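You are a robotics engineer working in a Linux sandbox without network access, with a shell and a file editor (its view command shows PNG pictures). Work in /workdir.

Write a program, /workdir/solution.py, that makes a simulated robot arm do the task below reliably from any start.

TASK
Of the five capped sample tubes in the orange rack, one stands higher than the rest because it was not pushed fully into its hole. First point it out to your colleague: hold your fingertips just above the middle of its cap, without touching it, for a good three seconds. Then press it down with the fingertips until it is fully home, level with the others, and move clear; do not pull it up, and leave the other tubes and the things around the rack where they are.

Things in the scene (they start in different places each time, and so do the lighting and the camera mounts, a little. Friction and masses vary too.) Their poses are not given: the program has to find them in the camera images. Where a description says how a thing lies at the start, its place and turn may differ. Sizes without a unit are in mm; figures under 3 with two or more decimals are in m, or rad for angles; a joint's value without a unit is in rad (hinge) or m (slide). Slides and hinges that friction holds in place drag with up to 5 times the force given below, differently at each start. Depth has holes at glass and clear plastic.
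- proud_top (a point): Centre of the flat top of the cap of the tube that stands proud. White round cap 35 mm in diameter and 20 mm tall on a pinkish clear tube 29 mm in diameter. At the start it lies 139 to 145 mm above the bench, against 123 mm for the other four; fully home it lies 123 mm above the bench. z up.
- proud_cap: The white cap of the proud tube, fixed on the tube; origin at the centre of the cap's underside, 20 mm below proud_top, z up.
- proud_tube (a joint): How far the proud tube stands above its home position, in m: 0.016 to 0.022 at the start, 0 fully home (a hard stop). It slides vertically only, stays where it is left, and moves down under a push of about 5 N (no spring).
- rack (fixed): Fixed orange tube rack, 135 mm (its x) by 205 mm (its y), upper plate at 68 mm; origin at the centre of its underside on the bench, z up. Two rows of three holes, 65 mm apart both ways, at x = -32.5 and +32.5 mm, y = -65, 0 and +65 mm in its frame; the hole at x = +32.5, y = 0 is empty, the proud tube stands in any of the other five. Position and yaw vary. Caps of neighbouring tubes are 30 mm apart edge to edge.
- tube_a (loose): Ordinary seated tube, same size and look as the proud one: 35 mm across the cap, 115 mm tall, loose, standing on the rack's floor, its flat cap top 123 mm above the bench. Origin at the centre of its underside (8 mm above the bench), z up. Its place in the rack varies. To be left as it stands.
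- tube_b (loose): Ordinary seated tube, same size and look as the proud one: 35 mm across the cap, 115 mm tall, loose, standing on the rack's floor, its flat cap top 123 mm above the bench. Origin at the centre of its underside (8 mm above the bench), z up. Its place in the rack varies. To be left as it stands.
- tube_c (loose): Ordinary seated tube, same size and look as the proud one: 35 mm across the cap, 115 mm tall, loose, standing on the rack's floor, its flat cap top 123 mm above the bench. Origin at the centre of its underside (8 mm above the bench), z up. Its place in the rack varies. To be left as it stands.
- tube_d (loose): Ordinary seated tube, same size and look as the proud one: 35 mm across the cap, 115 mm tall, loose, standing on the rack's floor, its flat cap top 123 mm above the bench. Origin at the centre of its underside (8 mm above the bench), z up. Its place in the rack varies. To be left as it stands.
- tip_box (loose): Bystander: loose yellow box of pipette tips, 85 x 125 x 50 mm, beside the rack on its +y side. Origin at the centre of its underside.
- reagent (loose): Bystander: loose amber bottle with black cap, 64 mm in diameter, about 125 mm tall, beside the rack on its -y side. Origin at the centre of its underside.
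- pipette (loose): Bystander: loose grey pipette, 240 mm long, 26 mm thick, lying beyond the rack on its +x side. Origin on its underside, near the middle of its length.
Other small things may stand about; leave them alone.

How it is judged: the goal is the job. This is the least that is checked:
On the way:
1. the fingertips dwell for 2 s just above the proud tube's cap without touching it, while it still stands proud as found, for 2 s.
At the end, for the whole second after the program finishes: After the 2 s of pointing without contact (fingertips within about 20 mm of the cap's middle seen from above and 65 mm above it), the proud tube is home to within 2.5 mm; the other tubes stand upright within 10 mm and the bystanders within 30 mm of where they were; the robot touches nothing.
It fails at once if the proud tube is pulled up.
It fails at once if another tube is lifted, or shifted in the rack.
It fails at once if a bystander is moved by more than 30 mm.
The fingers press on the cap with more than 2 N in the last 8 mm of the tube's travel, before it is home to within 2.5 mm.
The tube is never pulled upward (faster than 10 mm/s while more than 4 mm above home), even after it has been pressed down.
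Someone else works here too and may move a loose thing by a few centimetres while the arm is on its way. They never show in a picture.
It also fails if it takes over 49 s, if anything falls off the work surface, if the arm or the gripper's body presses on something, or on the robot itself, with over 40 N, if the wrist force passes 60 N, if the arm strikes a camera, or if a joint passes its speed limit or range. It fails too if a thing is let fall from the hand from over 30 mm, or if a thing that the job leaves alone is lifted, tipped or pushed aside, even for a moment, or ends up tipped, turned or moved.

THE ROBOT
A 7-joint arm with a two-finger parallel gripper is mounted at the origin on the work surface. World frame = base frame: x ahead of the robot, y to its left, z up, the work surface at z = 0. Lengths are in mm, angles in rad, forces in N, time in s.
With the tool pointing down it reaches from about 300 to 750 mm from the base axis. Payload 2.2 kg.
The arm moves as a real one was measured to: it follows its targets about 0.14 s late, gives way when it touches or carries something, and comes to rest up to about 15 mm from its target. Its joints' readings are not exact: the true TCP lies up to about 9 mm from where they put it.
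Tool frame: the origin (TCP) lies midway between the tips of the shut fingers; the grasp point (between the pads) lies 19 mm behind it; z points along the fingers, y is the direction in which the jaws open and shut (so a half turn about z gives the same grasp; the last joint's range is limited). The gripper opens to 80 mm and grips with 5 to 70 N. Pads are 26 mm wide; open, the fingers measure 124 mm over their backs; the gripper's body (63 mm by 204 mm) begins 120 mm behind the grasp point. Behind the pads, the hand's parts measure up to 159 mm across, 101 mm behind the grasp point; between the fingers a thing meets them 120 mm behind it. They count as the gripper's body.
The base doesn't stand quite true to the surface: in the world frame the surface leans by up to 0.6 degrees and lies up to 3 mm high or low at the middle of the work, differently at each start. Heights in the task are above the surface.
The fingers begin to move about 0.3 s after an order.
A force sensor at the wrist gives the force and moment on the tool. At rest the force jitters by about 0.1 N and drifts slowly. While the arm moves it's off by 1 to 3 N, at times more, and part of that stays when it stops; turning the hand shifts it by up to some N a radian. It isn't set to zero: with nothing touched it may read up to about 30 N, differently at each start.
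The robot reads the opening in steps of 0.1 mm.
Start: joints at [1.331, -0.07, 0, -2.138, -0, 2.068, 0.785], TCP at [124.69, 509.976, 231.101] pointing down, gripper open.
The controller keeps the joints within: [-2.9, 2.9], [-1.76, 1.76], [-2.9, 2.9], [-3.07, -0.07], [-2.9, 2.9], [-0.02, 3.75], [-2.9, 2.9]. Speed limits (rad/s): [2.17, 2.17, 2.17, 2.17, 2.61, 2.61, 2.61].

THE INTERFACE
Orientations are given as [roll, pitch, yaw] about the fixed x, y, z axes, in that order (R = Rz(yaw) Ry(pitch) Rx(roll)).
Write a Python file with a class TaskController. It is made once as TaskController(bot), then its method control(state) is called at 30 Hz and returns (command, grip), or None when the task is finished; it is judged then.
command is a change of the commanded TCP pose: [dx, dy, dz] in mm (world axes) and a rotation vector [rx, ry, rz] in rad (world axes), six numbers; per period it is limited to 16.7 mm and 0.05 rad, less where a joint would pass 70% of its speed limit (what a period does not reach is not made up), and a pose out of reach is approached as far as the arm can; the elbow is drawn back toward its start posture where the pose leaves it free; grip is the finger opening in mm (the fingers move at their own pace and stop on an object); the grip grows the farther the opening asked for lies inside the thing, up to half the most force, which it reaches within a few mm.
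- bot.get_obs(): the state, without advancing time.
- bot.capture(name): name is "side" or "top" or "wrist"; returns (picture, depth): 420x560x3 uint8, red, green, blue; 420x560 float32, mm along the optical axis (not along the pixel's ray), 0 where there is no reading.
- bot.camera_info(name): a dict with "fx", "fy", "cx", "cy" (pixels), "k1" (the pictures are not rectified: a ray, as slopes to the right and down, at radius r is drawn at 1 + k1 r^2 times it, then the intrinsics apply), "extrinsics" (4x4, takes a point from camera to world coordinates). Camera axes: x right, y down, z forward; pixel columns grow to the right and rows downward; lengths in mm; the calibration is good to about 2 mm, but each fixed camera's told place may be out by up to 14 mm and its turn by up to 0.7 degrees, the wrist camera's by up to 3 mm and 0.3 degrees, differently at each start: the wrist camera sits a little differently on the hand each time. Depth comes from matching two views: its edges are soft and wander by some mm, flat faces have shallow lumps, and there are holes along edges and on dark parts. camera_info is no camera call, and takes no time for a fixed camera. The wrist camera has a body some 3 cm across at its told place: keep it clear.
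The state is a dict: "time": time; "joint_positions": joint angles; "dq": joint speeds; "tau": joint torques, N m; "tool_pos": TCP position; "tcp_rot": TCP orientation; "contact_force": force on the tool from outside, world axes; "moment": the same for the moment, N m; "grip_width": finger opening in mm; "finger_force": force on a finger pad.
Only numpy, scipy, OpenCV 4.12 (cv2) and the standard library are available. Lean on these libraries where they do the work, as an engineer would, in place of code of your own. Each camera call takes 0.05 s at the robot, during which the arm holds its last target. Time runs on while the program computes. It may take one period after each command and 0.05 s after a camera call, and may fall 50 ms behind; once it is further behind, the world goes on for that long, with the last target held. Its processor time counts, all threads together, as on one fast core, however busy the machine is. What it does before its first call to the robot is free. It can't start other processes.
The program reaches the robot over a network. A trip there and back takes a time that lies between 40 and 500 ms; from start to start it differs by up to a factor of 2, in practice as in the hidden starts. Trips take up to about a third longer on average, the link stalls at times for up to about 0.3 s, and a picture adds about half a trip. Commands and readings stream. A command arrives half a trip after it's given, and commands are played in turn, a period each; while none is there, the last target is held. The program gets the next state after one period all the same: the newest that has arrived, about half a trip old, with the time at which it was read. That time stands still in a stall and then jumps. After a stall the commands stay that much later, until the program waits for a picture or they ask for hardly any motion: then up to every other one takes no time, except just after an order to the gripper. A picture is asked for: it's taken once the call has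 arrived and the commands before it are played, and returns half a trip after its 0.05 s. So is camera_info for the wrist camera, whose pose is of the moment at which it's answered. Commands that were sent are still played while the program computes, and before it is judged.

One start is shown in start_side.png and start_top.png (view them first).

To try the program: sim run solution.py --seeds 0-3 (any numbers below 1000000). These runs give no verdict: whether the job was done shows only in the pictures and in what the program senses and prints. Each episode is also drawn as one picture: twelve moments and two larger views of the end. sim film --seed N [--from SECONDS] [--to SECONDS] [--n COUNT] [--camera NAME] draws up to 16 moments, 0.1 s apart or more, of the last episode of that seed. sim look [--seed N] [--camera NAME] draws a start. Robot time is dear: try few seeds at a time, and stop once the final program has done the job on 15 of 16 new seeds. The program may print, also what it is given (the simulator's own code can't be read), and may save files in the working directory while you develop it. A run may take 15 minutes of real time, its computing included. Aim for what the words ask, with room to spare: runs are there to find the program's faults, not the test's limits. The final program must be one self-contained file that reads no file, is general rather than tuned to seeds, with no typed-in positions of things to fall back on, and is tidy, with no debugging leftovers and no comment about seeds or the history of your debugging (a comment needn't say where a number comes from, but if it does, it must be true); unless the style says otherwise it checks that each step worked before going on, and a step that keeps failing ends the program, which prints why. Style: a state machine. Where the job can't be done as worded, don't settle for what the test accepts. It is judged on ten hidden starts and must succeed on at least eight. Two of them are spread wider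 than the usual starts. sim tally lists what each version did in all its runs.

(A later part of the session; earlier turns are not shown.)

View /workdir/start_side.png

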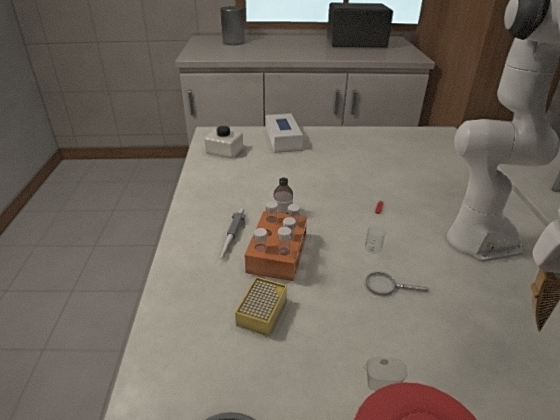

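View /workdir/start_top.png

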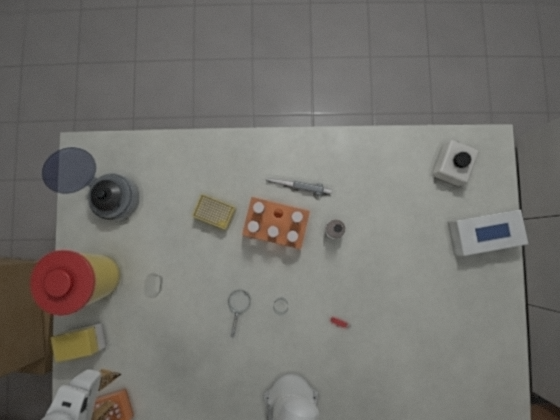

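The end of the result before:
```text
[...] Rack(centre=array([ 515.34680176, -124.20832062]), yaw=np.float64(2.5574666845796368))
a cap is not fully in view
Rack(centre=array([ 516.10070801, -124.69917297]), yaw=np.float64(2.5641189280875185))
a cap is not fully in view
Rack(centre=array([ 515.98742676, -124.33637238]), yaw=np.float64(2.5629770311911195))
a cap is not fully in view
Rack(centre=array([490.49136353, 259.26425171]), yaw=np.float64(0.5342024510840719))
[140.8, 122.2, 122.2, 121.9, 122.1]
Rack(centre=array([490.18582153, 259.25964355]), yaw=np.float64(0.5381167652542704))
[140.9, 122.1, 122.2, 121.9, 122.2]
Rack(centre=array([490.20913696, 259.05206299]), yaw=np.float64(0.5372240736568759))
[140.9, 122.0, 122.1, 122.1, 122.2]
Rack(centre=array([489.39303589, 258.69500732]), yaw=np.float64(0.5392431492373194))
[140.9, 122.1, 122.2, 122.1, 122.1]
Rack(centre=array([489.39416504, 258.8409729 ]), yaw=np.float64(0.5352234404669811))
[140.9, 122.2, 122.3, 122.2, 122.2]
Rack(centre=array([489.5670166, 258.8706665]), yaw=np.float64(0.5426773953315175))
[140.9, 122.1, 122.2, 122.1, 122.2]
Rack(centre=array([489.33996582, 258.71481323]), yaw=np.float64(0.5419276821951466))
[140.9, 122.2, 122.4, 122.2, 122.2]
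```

```bash
cd /workdir; cat solution.py dev/tail.py > dev/logged.py; sim run dev/logged.py --seeds 0-2; mkdir -p dev/r1; mv log_* dev/r1
cat > dev/pr.py <<'E'
import sys,glob,pickle,numpy as np
np.set_printoptions(suppress=True,linewidth=200,precision=1)
for f in sorted(glob.glob(sys.argv[1]+'/log_*')):
    log,shots=pickle.load(open(f,'rb')); print(f)
    for i,(st,name,aim,trim,push,top,hz) in enumerate(log):
        if name in('HOVER','LOWER','PRESS','WITHDRAW') and i%6==0 or name=='POINT' and i%50==0:
            p=st['tool_pos']; print('%.2f'%st['time'],name,'rel',p-top,'z-home %.1f'%(p[2]-hz),'cmd-home %.1f'%(aim[2]+trim[2]-hz),'trim',trim,'push %.1f'%push,st['contact_force'],'w',st['grip_width'])
E
python3 dev/pr.py dev/r1
```

```text
seed 0: ran (25.87 s, 0.12 s of it while the program computed)
  peaks (forces smoothed over 0.04 s; joint_speed as a share of its limit): {'wrist_N': 19.46, 'joint_speed': 0.24}
  printed:
    5.8 s: cap at [ 510. -195.  153.] stands 21.5 mm proud
    24.0 s: cap at [ 510. -195.  131.] stands 0.1 mm proud
    The tube is home and the hand is clear.
    RISE@0.0 TRAVEL@0.9 SURVEY@3.9 HOVER@5.8 LOWER@8.5 POINT@9.8 PRESS@13.5 WITHDRAW@21.0 SURVEY@21.9 DONE@24.0
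seed 1: ran (24.77 s, 0.12 s of it while the program computed)
  peaks (forces smoothed over 0.04 s; joint_speed as a share of its limit): {'wrist_N': 20.55, 'joint_speed': 0.21}
  printed:
    4.4 s: cap at [496. 190. 149.] stands 18.8 mm proud
    22.9 s: cap at [496. 189. 130.] stands 0.2 mm proud
    The tube is home and the hand is clear.
    RISE@0.0 TRAVEL@1.0 SURVEY@2.6 HOVER@4.4 LOWER@7.3 POINT@9.6 PRESS@13.3 WITHDRAW@20.5 SURVEY@21.5 DONE@22.9
seed 2: ran (22.75 s, 0.12 s of it while the program computed)
  peaks (forces smoothed over 0.04 s; joint_speed as a share of its limit): {'wrist_N': 13.36, 'joint_speed': 0.24}
  printed:
    5.5 s: cap at [463. -82. 147.] stands 21.2 mm proud
    20.8 s: cap at [462. -82. 126.] stands 0.1 mm proud
    The tube is home and the hand is clear.
    RISE@0.0 TRAVEL@1.0 SURVEY@3.7 HOVER@5.5 LOWER@7.5 POINT@8.9 PRESS@12.5 WITHDRAW@18.4 SURVEY@19.3 DONE@20.8
seed 0 drawn, picture: /workdir/pics/film_8_0.png
seed 1 drawn, picture: /workdir/pics/film_8_1.png
seed 2 drawn, picture: /workdir/pics/film_8_2.png
3 run
dev/r1/log_1799214894077988442.pkl
6.13 HOVER rel [ 13.   73.  110.1] z-home 131.3 cmd-home 126.0 trim [0. 0. 0.] push -6.1 [-3.3 -2.1 -6.1] w 0.505
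6.33 HOVER rel [ 12.9  72.7 109.8] z-home 131.0 cmd-home 109.0 trim [0. 0. 0.] push -6.0 [-3.1 -2.  -6. ] w 0.505
6.53 HOVER rel [ 12.5  64.5 102.7] z-home 123.9 cmd-home 85.6 trim [0. 0. 0.] push -5.6 [-2.6 -2.1 -6.1] w 0.505
6.70 HOVER rel [10.3 46.3 85.4] z-home 106.6 cmd-home 66.8 trim [0. 0. 0.] push -6.6 [-2.6 -1.3 -6.9] w 0.505
6.92 HOVER rel [ 4.1 17.5 58.1] z-home 79.3 cmd-home 61.2 trim [0. 0. 0.] push -5.8 [-2.9 -2.8 -5.6] w 0.505
7.12 HOVER rel [-0.8  1.7 42.8] z-home 64.0 cmd-home 61.2 trim [0. 0. 0.] push -6.8 [-2.8 -2.5 -6.6] w 0.505
7.33 HOVER rel [-2.  -1.7 40. ] z-home 61.3 cmd-home 61.2 trim [0. 0. 0.] push -6.3 [-3.6 -2.2 -6.5] w 0.505
7.53 LOWER rel [-1.7 -0.4 40.3] z-home 61.5 cmd-home 60.7 trim [0.1 0.  0. ] push 0.0 [-3.2 -2.  -6.2] w 0.505
7.72 LOWER rel [-1.6 -0.2 40.6] z-home 61.8 cmd-home 53.9 trim [0.9 0.1 0. ] push -0.1 [-3.3 -2.2 -6.5] w 0.505
7.92 LOWER rel [-1.1 -0.3 39.9] z-home 61.1 cmd-home 43.5 trim [1.6 0.3 0. ] push 0.2 [-3.5 -2.4 -5.9] w 0.505
8.12 LOWER rel [-0.4  0.1 32.5] z-home 53.7 cmd-home 36.7 trim [1.6 0.3 0. ] push 0.9 [-3.2 -2.1 -5.4] w 0.505
8.32 LOWER rel [-0.2  0.2 21.5] z-home 42.7 cmd-home 36.2 trim [1.6 0.3 0. ] push -0.3 [-3.2 -2.2 -6.6] w 0.505
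8.53 LOWER rel [-0.2  0.  15.9] z-home 37.2 cmd-home 36.2 trim [1.6 0.3 0. ] push -0.3 [-2.9 -2.4 -6.6] w 0.505
8.71 LOWER rel [-0.1 -0.  15.8] z-home 37.0 cmd-home 36.2 trim [1.6 0.3 0. ] push -0.1 [-3.2 -2.5 -6.5] w 0.505
9.04 POINT rel [-0.1 -0.  16. ] z-home 37.2 cmd-home 36.2 trim [1.6 0.3 0. ] push -0.1 [-3.1 -2.5 -6.4] w 0.505
10.72 POINT rel [ 0.  -0.  16.3] z-home 37.5 cmd-home 36.2 trim [1.6 0.3 0. ] push -0.1 [-3.2 -2.4 -6.4] w 0.505
12.40 POINT rel [ 0.1 -0.  16.5] z-home 37.7 cmd-home 36.2 trim [1.6 0.3 0. ] push -0.0 [-3.1 -2.6 -6.3] w 0.505
12.53 PRESS rel [ 0.1 -0.  16.5] z-home 37.7 cmd-home 35.9 trim [1.6 0.3 0. ] push 0.0 [-3.1 -2.7 -6.3] w 0.505
12.72 PRESS rel [ 0.1 -0.  16.5] z-home 37.7 cmd-home 33.9 trim [1.6 0.3 0. ] push 0.1 [-3.  -2.6 -6.3] w 0.505
12.93 PRESS rel [ 0.1 -0.  16.5] z-home 37.7 cmd-home 31.9 trim [1.6 0.3 0. ] push 0.1 [-3.2 -2.6 -6.2] w 0.505
13.12 PRESS rel [-0.  -0.  15.3] z-home 36.5 cmd-home 29.9 trim [1.6 0.3 0. ] push 0.1 [-3.1 -2.4 -6.1] w 0.505
13.32 PRESS rel [-0.1  0.  13.3] z-home 34.5 cmd-home 27.9 trim [1.6 0.3 0. ] push 0.3 [-3.1 -2.  -6.2] w 0.505
13.53 PRESS rel [-0.1  0.  11. ] z-home 32.2 cmd-home 25.9 trim [1.6 0.3 0. ] push 0.2 [-3.3 -2.2 -6.2] w 0.505
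13.72 PRESS rel [-0.  0.  9.] z-home 30.2 cmd-home 23.9 trim [1.6 0.3 0. ] push 0.0 [-3.2 -2.2 -6.6] w 0.505
13.92 PRESS rel [0.  0.  7.2] z-home 28.4 cmd-home 21.9 trim [1.6 0.3 0. ] push 0.0 [-2.9 -2.2 -6.3] w 0.505
14.12 PRESS rel [0.  0.  5.1] z-home 26.3 cmd-home 19.9 trim [1.6 0.3 0. ] push 0.0 [-3.  -2.1 -6.4] w 0.505
14.32 PRESS rel [0.  0.  3.1] z-home 24.3 cmd-home 17.9 trim [1.6 0.3 0. ] push -0.0 [-3.  -1.9 -6.4] w 0.505
14.53 PRESS rel [0.1 0.  1.1] z-home 22.3 cmd-home 15.9 trim [1.6 0.3 0. ] push 0.0 [-3.4 -2.2 -6.4] w 0.505
14.72 PRESS rel [ 0.1  0.  -0.8] z-home 20.4 cmd-home 13.9 trim [1.6 0.3 0. ] push 0.2 [-2.9 -2.1 -6.4] w 0.505
14.93 PRESS rel [ 0.2  0.  -1.6] z-home 19.6 cmd-home 11.9 trim [1.6 0.3 0. ] push 2.6 [-4.2 -2.  -3.9] w 0.505
15.13 PRESS rel [ 0.2  0.  -1.7] z-home 19.5 cmd-home 9.9 trim [1.6 0.3 0. ] push 3.3 [-4.7 -2.  -2.8] w 0.505
15.32 PRESS rel [ 0.3  0.  -1.8] z-home 19.4 cmd-home 7.9 trim [1.6 0.3 0. ] push 4.8 [-5.1 -1.8 -1.3] w 0.505
15.51 PRESS rel [ 0.3  0.  -2.2] z-home 19.0 cmd-home 5.9 trim [1.6 0.3 0. ] push 5.5 [-5.3 -1.6 -0.8] w 0.505
15.72 PRESS rel [ 0.2  0.  -3.3] z-home 17.9 cmd-home 3.9 trim [1.6 0.3 0. ] push 5.5 [-4.9 -2.  -1. ] w 0.505
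15.93 PRESS rel [ 0.3  0.1 -4.8] z-home 16.4 cmd-home 1.9 trim [1.6 0.3 0. ] push 5.6 [-4.8 -1.5 -0.7] w 0.505
16.13 PRESS rel [ 0.3  0.1 -6.9] z-home 14.3 cmd-home -0.1 trim [1.6 0.3 0. ] push 5.5 [-5.1 -1.8 -1.1] w 0.505
16.33 PRESS rel [ 0.3  0.1 -9. ] z-home 12.2 cmd-home -2.1 trim [1.6 0.3 0. ] push 5.3 [-4.6 -1.9 -1. ] w 0.505
16.52 PRESS rel [  0.3   0.1 -10.9] z-home 10.3 cmd-home -4.1 trim [1.6 0.3 0. ] push 5.3 [-4.6 -2.2 -1.1] w 0.505
16.72 PRESS rel [  0.3   0.2 -12.9] z-home 8.3 cmd-home -6.1 trim [1.6 0.3 0. ] push 5.2 [-4.8 -2.1 -1.2] w 0.505
16.79 PRESS rel [  0.3   0.2 -13.6] z-home 7.6 cmd-home -7.1 trim [1.6 0.3 0. ] push 5.2 [-4.9 -2.3 -1.3] w 0.505
17.12 PRESS rel [  0.3   0.2 -17. ] z-home 4.3 cmd-home -9.1 trim [1.6 0.3 0. ] push 5.1 [-5.  -1.8 -1.4] w 0.505
17.32 PRESS rel [  0.4   0.2 -18.7] z-home 2.5 cmd-home -10.8 trim [1.6 0.3 0. ] push 5.2 [-4.8 -1.7 -1.1] w 0.505
17.52 PRESS rel [  0.4   0.2 -20.6] z-home 0.7 cmd-home -12.8 trim [1.6 0.3 0. ] push 4.9 [-4.8 -1.8 -1.4] w 0.505
17.73 PRESS rel [  0.4   0.3 -22.6] z-home -1.4 cmd-home -14.8 trim [1.6 0.3 0. ] push 5.2 [-4.9 -2.  -1.2] w 0.505
17.93 PRESS rel [  0.5   0.3 -23.3] z-home -2.1 cmd-home -16.8 trim [1.6 0.3 0. ] push 8.6 [-6.2 -1.7  2.1] w 0.505
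18.12 PRESS rel [  0.5   0.3 -23.3] z-home -2.1 cmd-home -18.8 trim [1.6 0.3 0. ] push 8.7 [-6.3 -1.6  2.5] w 0.505
18.30 PRESS rel [  0.5   0.2 -23.4] z-home -2.2 cmd-home -20.8 trim [1.6 0.3 0. ] push 10.3 [-6.7 -1.4  4.1] w 0.505
18.53 WITHDRAW rel [  0.6   0.2 -23.5] z-home -2.3 cmd-home -14.9 trim [1.6 0.3 0. ] push 11.9 [-7.4 -1.3  5.8] w 0.505
18.73 WITHDRAW rel [  0.6   0.2 -23.5] z-home -2.3 cmd-home 14.0 trim [1.6 0.3 0. ] push 12.9 [-7.7 -1.2  6.6] w 0.505
18.93 WITHDRAW rel [  0.4   0.2 -22.5] z-home -1.3 cmd-home 46.9 trim [1.6 0.3 0. ] push 2.5 [-3.5 -1.9 -6.8] w 0.505
18.97 WITHDRAW rel [  0.6   0.2 -21.6] z-home -0.4 cmd-home 61.2 trim [1.6 0.3 0. ] push 0.1 [-3.5 -1.7 -7.2] w 0.505
dev/r1/log_1799214896362185332.pkl
5.06 HOVER rel [-64.8  58.2 105.2] z-home 124.0 cmd-home 118.3 trim [0. 0. 0.] push -1.8 [-3.5 -5.1 -1.7] w 0.505
5.29 HOVER rel [-63.5  57.  104.9] z-home 123.7 cmd-home 101.8 trim [0. 0. 0.] push -1.7 [-4.1 -5.  -1.5] w 0.505
5.47 HOVER rel [-55.7  50.4  98.6] z-home 117.4 cmd-home 81.5 trim [0. 0. 0.] push -1.8 [-3.9 -4.9 -1.4] w 0.505
5.69 HOVER rel [-37.3  34.1  80. ] z-home 98.8 cmd-home 65.1 trim [0. 0. 0.] push -1.9 [-3.9 -5.1 -2.1] w 0.505
5.89 HOVER rel [-18.   14.2  57.9] z-home 76.7 cmd-home 58.8 trim [0. 0. 0.] push -2.3 [-3.4 -5.2 -2.5] w 0.505
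6.08 HOVER rel [-6.7  0.2 42.3] z-home 61.1 cmd-home 58.8 trim [0. 0. 0.] push -1.7 [-2.8 -6.  -1.5] w 0.505
6.28 HOVER rel [-3.4 -4.9 36.8] z-home 55.6 cmd-home 59.1 trim [0.3 0.5 0.3] push -2.0 [-3.8 -5.3 -2. ] w 0.505
6.49 HOVER rel [-3.7 -3.5 36.9] z-home 55.7 cmd-home 59.7 trim [1.  1.3 0.9] push -1.8 [-3.4 -5.2 -1.9] w 0.505
6.66 HOVER rel [-3.9 -2.8 36.9] z-home 55.7 cmd-home 60.4 trim [1.8 1.9 1.6] push -1.8 [-3.3 -5.1 -1.8] w 0.505
6.89 HOVER rel [-3.2 -2.1 37.8] z-home 56.6 cmd-home 60.6 trim [2.2 2.2 1.8] push -1.9 [-3.3 -5.2 -1.8] w 0.505
7.08 HOVER rel [-2.4 -1.6 38.7] z-home 57.5 cmd-home 60.6 trim [2.2 2.2 1.8] push -1.7 [-3.2 -5.2 -1.6] w 0.505
7.29 HOVER rel [-2.2 -1.4 39.1] z-home 57.9 cmd-home 60.6 trim [2.2 2.2 1.8] push -1.8 [-3.5 -5.4 -1.8] w 0.505
7.47 LOWER rel [-2.1 -1.4 39.1] z-home 57.9 cmd-home 57.6 trim [2.6 2.5 1.8] push 0.0 [-3.5 -5.3 -1.7] w 0.505
7.68 LOWER rel [-2.1 -1.4 39.1] z-home 57.9 cmd-home 48.1 trim [3.3 2.9 1.8] push 0.0 [-3.5 -5.5 -1.7] w 0.505
7.86 LOWER rel [-1.8 -1.1 37.6] z-home 56.4 cmd-home 38.7 trim [3.9 3.3 1.8] push 0.5 [-3.7 -5.3 -1.6] w 0.505
8.08 LOWER rel [ 1.   0.3 28.7] z-home 47.5 cmd-home 35.6 trim [4.  3.3 1.8] push 0.3 [-3.7 -5.  -1.4] w 0.505
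8.28 LOWER rel [ 3.1  1.  19.3] z-home 38.1 cmd-home 35.6 trim [3.2 3.1 1.8] push -0.4 [-3.8 -5.1 -1.7] w 0.505
8.49 LOWER rel [ 3.4  1.  16.5] z-home 35.3 cmd-home 35.3 trim [2.5 2.9 1.5] push -0.1 [-3.4 -5.  -1.6] w 0.505
8.69 LOWER rel [ 3.4  1.  16.5] z-home 35.3 cmd-home 35.0 trim [1.8 2.7 1.2] push 0.1 [-3.6 -5.1 -1.7] w 0.505
8.89 LOWER rel [ 3.3  1.1 16.4] z-home 35.2 cmd-home 34.7 trim [1.1 2.4 0.9] push 0.1 [-3.6 -5.2 -1.6] w 0.505
9.08 LOWER rel [ 2.9  1.  15.9] z-home 34.7 cmd-home 34.5 trim [0.4 2.2 0.7] push -0.0 [-3.4 -5.3 -1.8] w 0.505
9.29 LOWER rel [ 2.4  0.9 15.1] z-home 33.9 cmd-home 34.4 trim [0.3 2.1 0.6] push 0.2 [-3.5 -4.8 -1.7] w 0.505
9.49 LOWER rel [ 2.   0.8 14.6] z-home 33.4 cmd-home 34.4 trim [0.3 2.1 0.6] push -0.1 [-3.4 -5.1 -1.8] w 0.505
10.68 POINT rel [ 1.9  1.  14.5] z-home 33.3 cmd-home 34.4 trim [0.3 2.1 0.6] push -0.0 [-3.4 -5.2 -1.6] w 0.505
12.36 POINT rel [ 1.9  1.1 14.5] z-home 33.3 cmd-home 34.4 trim [0.3 2.1 0.6] push -0.0 [-3.3 -5.2 -1.6] w 0.505
13.28 PRESS rel [ 1.9  1.1 14.5] z-home 33.3 cmd-home 34.1 trim [0.2 2.1 0.6] push 0.0 [-3.3 -5.2 -1.5] w 0.505
13.48 PRESS rel [ 1.9  1.1 14.5] z-home 33.3 cmd-home 32.1 trim [-0.5  1.7  0.6] push -0.0 [-3.3 -5.3 -1.5] w 0.505
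13.68 PRESS rel [ 1.7  1.  13.7] z-home 32.5 cmd-home 30.1 trim [-1.2  1.3  0.6] push -0.1 [-3.2 -5.3 -1.7] w 0.505
13.88 PRESS rel [ 0.9  0.6 11.9] z-home 30.7 cmd-home 28.1 trim [-1.7  1.   0.6] push -0.5 [-3.2 -5.1 -1.9] w 0.505
14.07 PRESS rel [ 0.1  0.1 10. ] z-home 28.8 cmd-home 26.1 trim [-1.7  1.   0.6] push -0.2 [-3.4 -5.  -1.7] w 0.505
14.28 PRESS rel [-0.6 -0.1  8.3] z-home 27.1 cmd-home 24.1 trim [-1.7  1.   0.6] push 0.0 [-3.6 -5.  -1.6] w 0.505
14.49 PRESS rel [-1.  -0.3  6.9] z-home 25.7 cmd-home 22.1 trim [-1.7  1.   0.6] push -0.4 [-3.6 -5.  -1.8] w 0.505
14.68 PRESS rel [-1.5 -0.4  5.6] z-home 24.4 cmd-home 20.1 trim [-1.   1.2  0.6] push -0.3 [-3.4 -5.  -1.7] w 0.505
14.89 PRESS rel [-1.8 -0.5  4.2] z-home 23.0 cmd-home 18.1 trim [-0.3  1.4  0.6] push -0.2 [-3.4 -5.1 -1.7] w 0.505
15.08 PRESS rel [-1.4 -0.4  2.5] z-home 21.3 cmd-home 16.1 trim [0.5 1.6 0.6] push -0.2 [-3.4 -5.4 -1.6] w 0.505
15.28 PRESS rel [-0.7 -0.3  0.3] z-home 19.1 cmd-home 14.1 trim [0.6 1.7 0.6] push -0.5 [-3.6 -4.9 -2.1] w 0.505
15.48 PRESS rel [-0.2 -0.1 -1.9] z-home 16.9 cmd-home 12.1 trim [0.6 1.7 0.6] push -0.1 [-3.4 -5.4 -1.6] w 0.505
15.68 PRESS rel [ 0.2  0.  -3.6] z-home 15.2 cmd-home 10.4 trim [0.6 1.7 0.6] push -0.4 [-3.6 -5.2 -1.9] w 0.505
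15.88 PRESS rel [ 0.3  0.1 -4.4] z-home 14.4 cmd-home 8.4 trim [0.6 1.7 0.6] push 1.8 [-4.4 -5.4  0.4] w 0.505
16.08 PRESS rel [ 0.4  0.1 -4.5] z-home 14.3 cmd-home 6.4 trim [0.6 1.7 0.6] push 2.4 [-4.7 -5.6  1.1] w 0.505
16.29 PRESS rel [ 0.4  0.1 -4.6] z-home 14.2 cmd-home 4.4 trim [0.6 1.7 0.6] push 3.9 [-5.2 -5.7  2.7] w 0.505
16.49 PRESS rel [ 0.5  0.1 -4.7] z-home 14.1 cmd-home 2.4 trim [0.6 1.7 0.6] push 5.3 [-5.8 -5.9  4.2] w 0.505
16.69 PRESS rel [ 0.5  0.2 -4.8] z-home 14.0 cmd-home 0.4 trim [0.6 1.7 0.6] push 6.8 [-6.1 -6.2  5.6] w 0.505
16.88 PRESS rel [ 0.5  0.2 -4.9] z-home 13.9 cmd-home -1.6 trim [0.6 1.7 0.6] push 8.1 [-6.6 -6.3  6.8] w 0.505
17.09 PRESS rel [ 0.6  0.2 -5. ] z-home 13.8 cmd-home -3.6 trim [0.6 1.7 0.6] push 9.7 [-7.2 -6.6  8.4] w 0.505
17.29 PRESS rel [ 0.6  0.2 -5.1] z-home 13.7 cmd-home -5.2 trim [0.6 1.7 0.6] push 11.1 [-7.6 -6.7  9.8] w 0.505
17.48 PRESS rel [ 0.6  0.2 -5.5] z-home 13.3 cmd-home -7.2 trim [0.6 1.7 0.6] push 11.4 [-7.2 -6.5  9.8] w 0.505
17.67 PRESS rel [ 0.5  0.2 -6.4] z-home 12.4 cmd-home -8.9 trim [0.6 1.7 0.6] push 11.3 [-7.2 -6.5  9.8] w 0.505
17.88 PRESS rel [ 0.5  0.2 -7.3] z-home 11.5 cmd-home -10.9 trim [0.6 1.7 0.6] push 11.5 [-6.6 -6.2 10.1] w 0.505
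18.09 PRESS rel [ 0.5  0.2 -8.4] z-home 10.4 cmd-home -12.9 trim [0.6 1.7 0.6] push 11.4 [-6.6 -6.5  9.9] w 0.505
18.29 PRESS rel [ 0.5  0.2 -9.4] z-home 9.4 cmd-home -14.9 trim [0.6 1.7 0.6] push 11.5 [-6.4 -6.6  9.8] w 0.505
18.47 PRESS rel [  0.4   0.2 -10.8] z-home 8.0 cmd-home -16.9 trim [0.6 1.7 0.6] push 11.6 [-6.7 -6.6 10.1] w 0.505
18.68 PRESS rel [  0.4   0.2 -13.1] z-home 5.7 cmd-home -18.9 trim [0.6 1.7 0.6] push 11.4 [-6.4 -6.7 10. ] w 0.505
18.89 PRESS rel [  0.4   0.3 -15.3] z-home 3.5 cmd-home -20.9 trim [0.6 1.7 0.6] push 11.4 [-6.7 -6.7 10.1] w 0.505
19.08 PRESS rel [  0.4   0.3 -17.3] z-home 1.5 cmd-home -22.9 trim [0.6 1.7 0.6] push 11.3 [-6.5 -6.8  9.8] w 0.505
19.28 PRESS rel [  0.4   0.3 -19.3] z-home -0.5 cmd-home -24.9 trim [0.6 1.7 0.6] push 11.4 [-6.3 -6.5  9.7] w 0.505
19.49 PRESS rel [  0.4   0.3 -21.4] z-home -2.6 cmd-home -26.9 trim [0.6 1.7 0.6] push 11.4 [-6.5 -6.7 10. ] w 0.505
19.67 PRESS rel [  0.4   0.3 -23.2] z-home -4.4 cmd-home -28.9 trim [0.6 1.7 0.6] push 11.4 [-7.1 -6.5  9.9] w 0.505
19.88 PRESS rel [  0.5   0.3 -24. ] z-home -5.2 cmd-home -30.9 trim [0.6 1.7 0.6] push 14.2 [-7.8 -7.1 12.7] w 0.505
20.09 PRESS rel [  0.4   0.3 -24.1] z-home -5.3 cmd-home -32.9 trim [0.6 1.7 0.6] push 14.4 [-7.9 -7.1 13. ] w 0.505
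20.29 PRESS rel [  0.5   0.4 -24.2] z-home -5.4 cmd-home -34.9 trim [0.6 1.7 0.6] push 15.8 [-8.4 -7.2 14.5] w 0.505
20.49 PRESS rel [  0.5   0.4 -24.2] z-home -5.4 cmd-home -36.9 trim [0.6 1.7 0.6] push 17.1 [-8.8 -7.4 15.9] w 0.505
20.68 WITHDRAW rel [  0.5   0.4 -24.3] z-home -5.5 cmd-home -24.8 trim [0.6 1.7 0.6] push 18.6 [-9.3 -7.8 17.4] w 0.505
20.88 WITHDRAW rel [  0.6   0.4 -24.3] z-home -5.5 cmd-home 5.5 trim [0.6 1.7 0.6] push 19.2 [-9.5 -7.9 17.7] w 0.505
21.09 WITHDRAW rel [  0.3   0.3 -23.2] z-home -4.4 cmd-home 38.6 trim [0.6 1.7 0.6] push 6.0 [-4.7 -6.1  0.9] w 0.505
21.29 WITHDRAW rel [  1.5   0.5 -13.6] z-home 5.2 cmd-home 58.0 trim [0.6 1.7 0.6] push -1.8 [-3.1 -4.8 -3.1] w 0.505
dev/r1/log_1799214897763890871.pkl
6.33 HOVER rel [-38.1 105.2 104. ] z-home 125.5 cmd-home 118.0 trim [0. 0. 0.] push -7.6 [ 7.9 -7.6 -7.6] w 0.505
6.54 HOVER rel [-36.7 101.5 101.8] z-home 123.3 cmd-home 105.0 trim [0. 0. 0.] push -7.1 [ 7.2 -7.5 -7. ] w 0.505
6.73 HOVER rel [-32.1  87.4  91.7] z-home 113.2 cmd-home 88.5 trim [0. 0. 0.] push -6.8 [ 7.5 -7.7 -6.9] w 0.505
6.94 HOVER rel [-25.4  62.5  73.1] z-home 94.6 cmd-home 73.3 trim [0. 0. 0.] push -6.5 [ 7.6 -7.4 -7. ] w 0.505
7.12 HOVER rel [-17.9  36.7  57.5] z-home 79.0 cmd-home 63.5 trim [0. 0. 0.] push -6.8 [ 7.5 -7.4 -6.5] w 0.505
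7.33 HOVER rel [-11.2  12.6  43.3] z-home 64.9 cmd-home 61.5 trim [0. 0. 0.] push -7.8 [ 8.1 -8.3 -7.8] w 0.505
7.54 HOVER rel [-8.2  1.2 36.8] z-home 58.3 cmd-home 61.5 trim [0. 0. 0.] push -7.7 [ 8.1 -7.7 -7.9] w 0.505
7.73 HOVER rel [-6.6  1.  37.1] z-home 58.7 cmd-home 62.2 trim [ 1.5 -0.1  0.7] push -7.6 [ 7.9 -7.2 -7.6] w 0.505
7.93 HOVER rel [-5.2  1.7 38.2] z-home 59.7 cmd-home 62.6 trim [ 2.6 -0.4  1.1] push -7.4 [ 8.  -7.2 -7.5] w 0.505
8.14 HOVER rel [-4.1  1.4 39.3] z-home 60.8 cmd-home 62.8 trim [ 3.1 -0.6  1.3] push -7.3 [ 7.7 -7.6 -7.3] w 0.505
8.32 HOVER rel [-3.3  1.1 39.8] z-home 61.3 cmd-home 62.8 trim [ 3.1 -0.6  1.3] push -7.2 [ 7.7 -8.  -7.1] w 0.505
8.54 HOVER rel [-3.   1.  39.7] z-home 61.2 cmd-home 62.6 trim [ 3.1 -0.6  1.3] push 0.0 [ 7.7 -7.7 -7.2] w 0.505
8.74 LOWER rel [-3.   1.  39.6] z-home 61.1 cmd-home 57.0 trim [ 3.9 -0.9  1.3] push -0.0 [ 7.7 -7.8 -7.1] w 0.505
8.94 LOWER rel [-3.3  1.1 37.8] z-home 59.3 cmd-home 46.7 trim [ 4.6 -1.1  1.3] push -0.1 [ 7.2 -7.9 -7.2] w 0.505
9.13 LOWER rel [-1.4  0.4 31.2] z-home 52.7 cmd-home 38.9 trim [ 5.4 -1.4  1.3] push 0.2 [ 7.9 -7.8 -7. ] w 0.505
9.33 LOWER rel [ 1.1 -0.6 21.1] z-home 42.7 cmd-home 37.8 trim [ 5.3 -1.3  1.3] push -0.4 [ 8.2 -7.7 -7.8] w 0.505
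9.53 LOWER rel [ 1.9 -1.1 15.6] z-home 37.1 cmd-home 37.8 trim [ 4.7 -1.   1.3] push -0.5 [ 8.1 -7.8 -8. ] w 0.505
9.74 LOWER rel [ 1.9 -1.  15.4] z-home 36.9 cmd-home 37.8 trim [ 4.7 -1.   1.3] push -0.2 [ 7.7 -7.9 -7.4] w 0.505
10.54 POINT rel [ 2.1 -0.6 15.3] z-home 36.8 cmd-home 37.8 trim [ 4.7 -1.   1.3] push 0.1 [ 7.9 -7.9 -7.3] w 0.505
12.20 POINT rel [ 2.2 -0.2 15.2] z-home 36.7 cmd-home 37.8 trim [ 4.7 -1.   1.3] push -0.1 [ 7.9 -7.8 -7.4] w 0.505
13.53 PRESS rel [ 2.3  0.  15.2] z-home 36.7 cmd-home 37.1 trim [ 4.4 -1.   1.3] push -0.0 [ 7.8 -7.7 -7.4] w 0.505
13.72 PRESS rel [ 2.3  0.1 15.2] z-home 36.7 cmd-home 35.1 trim [ 3.6 -1.   1.3] push -0.0 [ 7.8 -7.7 -7.4] w 0.505
13.94 PRESS rel [ 2.4 -0.2 15.2] z-home 36.7 cmd-home 33.1 trim [ 2.8 -1.   1.3] push 0.1 [ 7.5 -7.6 -7.3] w 0.505
14.12 PRESS rel [ 2.2 -0.4 14.5] z-home 36.0 cmd-home 31.1 trim [ 2.  -0.9  1.3] push 0.2 [ 7.7 -7.5 -7.3] w 0.505
14.33 PRESS rel [ 1.3 -0.2 12.4] z-home 34.0 cmd-home 29.1 trim [ 1.2 -0.7  1.3] push 0.1 [ 7.7 -7.7 -7.3] w 0.505
14.53 PRESS rel [ 0.5 -0.  10.4] z-home 31.9 cmd-home 27.1 trim [ 1.2 -0.7  1.3] push 0.2 [ 7.9 -7.7 -7.2] w 0.505
14.73 PRESS rel [-0.   0.1  8.4] z-home 29.9 cmd-home 25.1 trim [ 1.2 -0.7  1.3] push -0.1 [ 7.7 -7.7 -7.5] w 0.505
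14.93 PRESS rel [-0.1  0.1  6.6] z-home 28.1 cmd-home 23.1 trim [ 1.2 -0.7  1.3] push -0.2 [ 8.  -8.  -7.6] w 0.505
15.13 PRESS rel [-0.   0.1  4.4] z-home 26.0 cmd-home 21.1 trim [ 1.2 -0.7  1.3] push 0.2 [ 7.3 -7.6 -7.3] w 0.505
15.32 PRESS rel [0.  0.1 2.5] z-home 24.0 cmd-home 19.1 trim [ 1.2 -0.7  1.3] push -0.0 [ 7.6 -7.7 -7.5] w 0.505
15.54 PRESS rel [0.  0.1 0.4] z-home 21.9 cmd-home 17.1 trim [ 1.2 -0.7  1.3] push -0.0 [ 7.6 -8.  -7.5] w 0.505
15.73 PRESS rel [ 0.   0.1 -1.6] z-home 20.0 cmd-home 15.1 trim [ 1.2 -0.7  1.3] push -0.0 [ 8.4 -7.5 -7.3] w 0.505
15.92 PRESS rel [ 0.   0.1 -3.4] z-home 18.1 cmd-home 13.1 trim [ 1.2 -0.7  1.3] push -0.2 [ 7.8 -7.4 -7.6] w 0.505
16.13 PRESS rel [ 0.1  0.1 -3.8] z-home 17.7 cmd-home 11.1 trim [ 1.2 -0.7  1.3] push 2.4 [ 6.9 -7.1 -4.9] w 0.505
16.33 PRESS rel [ 0.2  0.1 -3.9] z-home 17.6 cmd-home 9.1 trim [ 1.2 -0.7  1.3] push 3.3 [ 6.5 -7.  -3.9] w 0.505
16.54 PRESS rel [ 0.2  0.1 -4. ] z-home 17.5 cmd-home 7.8 trim [ 1.2 -0.7  1.3] push 4.4 [ 6.1 -6.9 -2.5] w 0.505
16.74 PRESS rel [ 0.3  0.1 -4.1] z-home 17.4 cmd-home 5.8 trim [ 1.2 -0.7  1.3] push 5.6 [ 5.8 -6.7 -1.6] w 0.505
16.94 PRESS rel [ 0.3  0.1 -4.2] z-home 17.3 cmd-home 3.8 trim [ 1.2 -0.7  1.3] push 6.9 [ 5.4 -6.7 -0.2] w 0.505
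17.12 PRESS rel [ 0.3  0.  -4.3] z-home 17.2 cmd-home 1.8 trim [ 1.2 -0.7  1.3] push 8.4 [ 5.1 -6.5  1.2] w 0.505
17.34 PRESS rel [ 0.4  0.  -4.4] z-home 17.1 cmd-home -0.2 trim [ 1.2 -0.7  1.3] push 9.8 [ 4.5 -6.4  2.7] w 0.505
17.53 PRESS rel [ 0.4  0.  -4.5] z-home 17.0 cmd-home -2.2 trim [ 1.2 -0.7  1.3] push 11.1 [ 4.  -6.4  3.8] w 0.505
17.74 PRESS rel [ 0.4  0.  -5. ] z-home 16.5 cmd-home -4.2 trim [ 1.2 -0.7  1.3] push 11.4 [ 3.7 -6.3  4. ] w 0.505
17.94 PRESS rel [ 0.4  0.1 -6.1] z-home 15.4 cmd-home -6.2 trim [ 1.2 -0.7  1.3] push 11.4 [ 4.3 -6.2  4.2] w 0.505
18.12 PRESS rel [ 0.4  0.1 -7. ] z-home 14.5 cmd-home -8.2 trim [ 1.2 -0.7  1.3] push 11.7 [ 4.7 -6.3  4.3] w 0.505
18.33 PRESS rel [ 0.3  0.1 -8.2] z-home 13.3 cmd-home -10.2 trim [ 1.2 -0.7  1.3] push 11.6 [ 4.9 -6.9  4.2] w 0.505
18.54 PRESS rel [ 0.3  0.1 -9.3] z-home 12.2 cmd-home -11.2 trim [ 1.2 -0.7  1.3] push 11.8 [ 4.9 -6.7  4.6] w 0.505
18.73 PRESS rel [  0.3   0.1 -10.3] z-home 11.2 cmd-home -13.2 trim [ 1.2 -0.7  1.3] push 11.6 [ 4.7 -6.5  4.3] w 0.505
18.93 PRESS rel [  0.3   0.2 -11.9] z-home 9.6 cmd-home -15.2 trim [ 1.2 -0.7  1.3] push 11.6 [ 5.1 -6.7  4.1] w 0.505
19.12 PRESS rel [  0.3   0.2 -13.9] z-home 7.6 cmd-home -17.2 trim [ 1.2 -0.7  1.3] push 11.8 [ 4.8 -6.8  4.5] w 0.505
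19.33 PRESS rel [  0.4   0.2 -16.1] z-home 5.4 cmd-home -19.2 trim [ 1.2 -0.7  1.3] push 11.5 [ 4.5 -6.7  3.9] w 0.505
19.54 PRESS rel [  0.4   0.2 -18.2] z-home 3.3 cmd-home -21.2 trim [ 1.2 -0.7  1.3] push 11.7 [ 4.9 -6.5  4.4] w 0.505
19.73 PRESS rel [  0.4   0.2 -20.2] z-home 1.3 cmd-home -23.2 trim [ 1.2 -0.7  1.3] push 12.0 [ 4.8 -6.4  4.6] w 0.505
19.93 PRESS rel [  0.4   0.2 -22.2] z-home -0.7 cmd-home -25.2 trim [ 1.2 -0.7  1.3] push 11.7 [ 4.7 -6.5  4.3] w 0.505
20.12 PRESS rel [  0.4   0.2 -24.1] z-home -2.6 cmd-home -27.2 trim [ 1.2 -0.7  1.3] push 11.7 [ 4.8 -6.4  4.4] w 0.505
20.33 PRESS rel [  0.4   0.3 -26.3] z-home -4.7 cmd-home -29.2 trim [ 1.2 -0.7  1.3] push 12.2 [ 4.5 -6.5  6. ] w 0.505
20.54 PRESS rel [  0.5   0.2 -26.3] z-home -4.8 cmd-home -31.2 trim [ 1.2 -0.7  1.3] push 14.6 [ 3.9 -6.3  7.3] w 0.505
20.72 PRESS rel [  0.5   0.2 -26.4] z-home -4.8 cmd-home -33.2 trim [ 1.2 -0.7  1.3] push 14.9 [ 3.8 -6.2  7.7] w 0.505
20.94 PRESS rel [  0.5   0.2 -26.5] z-home -4.9 cmd-home -35.2 trim [ 1.2 -0.7  1.3] push 16.5 [ 3.2 -6.1  9.3] w 0.505
21.12 WITHDRAW rel [  0.6   0.2 -26.5] z-home -5.0 cmd-home -30.2 trim [ 1.2 -0.7  1.3] push 17.9 [ 2.7 -5.8 10.7] w 0.505
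21.32 WITHDRAW rel [  0.6   0.2 -26.6] z-home -5.0 cmd-home -4.1 trim [ 1.2 -0.7  1.3] push 18.7 [ 2.6 -5.7 11.3] w 0.505
21.54 WITHDRAW rel [  0.4   0.3 -25.6] z-home -4.1 cmd-home 30.9 trim [ 1.2 -0.7  1.3] push 8.0 [ 6.  -6.8 -3.3] w 0.505
21.73 WITHDRAW rel [  1.1  -0.1 -18.1] z-home 3.4 cmd-home 57.1 trim [ 1.2 -0.7  1.3] push -1.3 [ 8.  -7.2 -8.6] w 0.505
21.93 WITHDRAW rel [ 3.8 -1.3 11.8] z-home 33.3 cmd-home 62.9 trim [ 1.2 -0.7  1.3] push 0.8 [ 8.2 -7.6 -5.9] w 0.505
```

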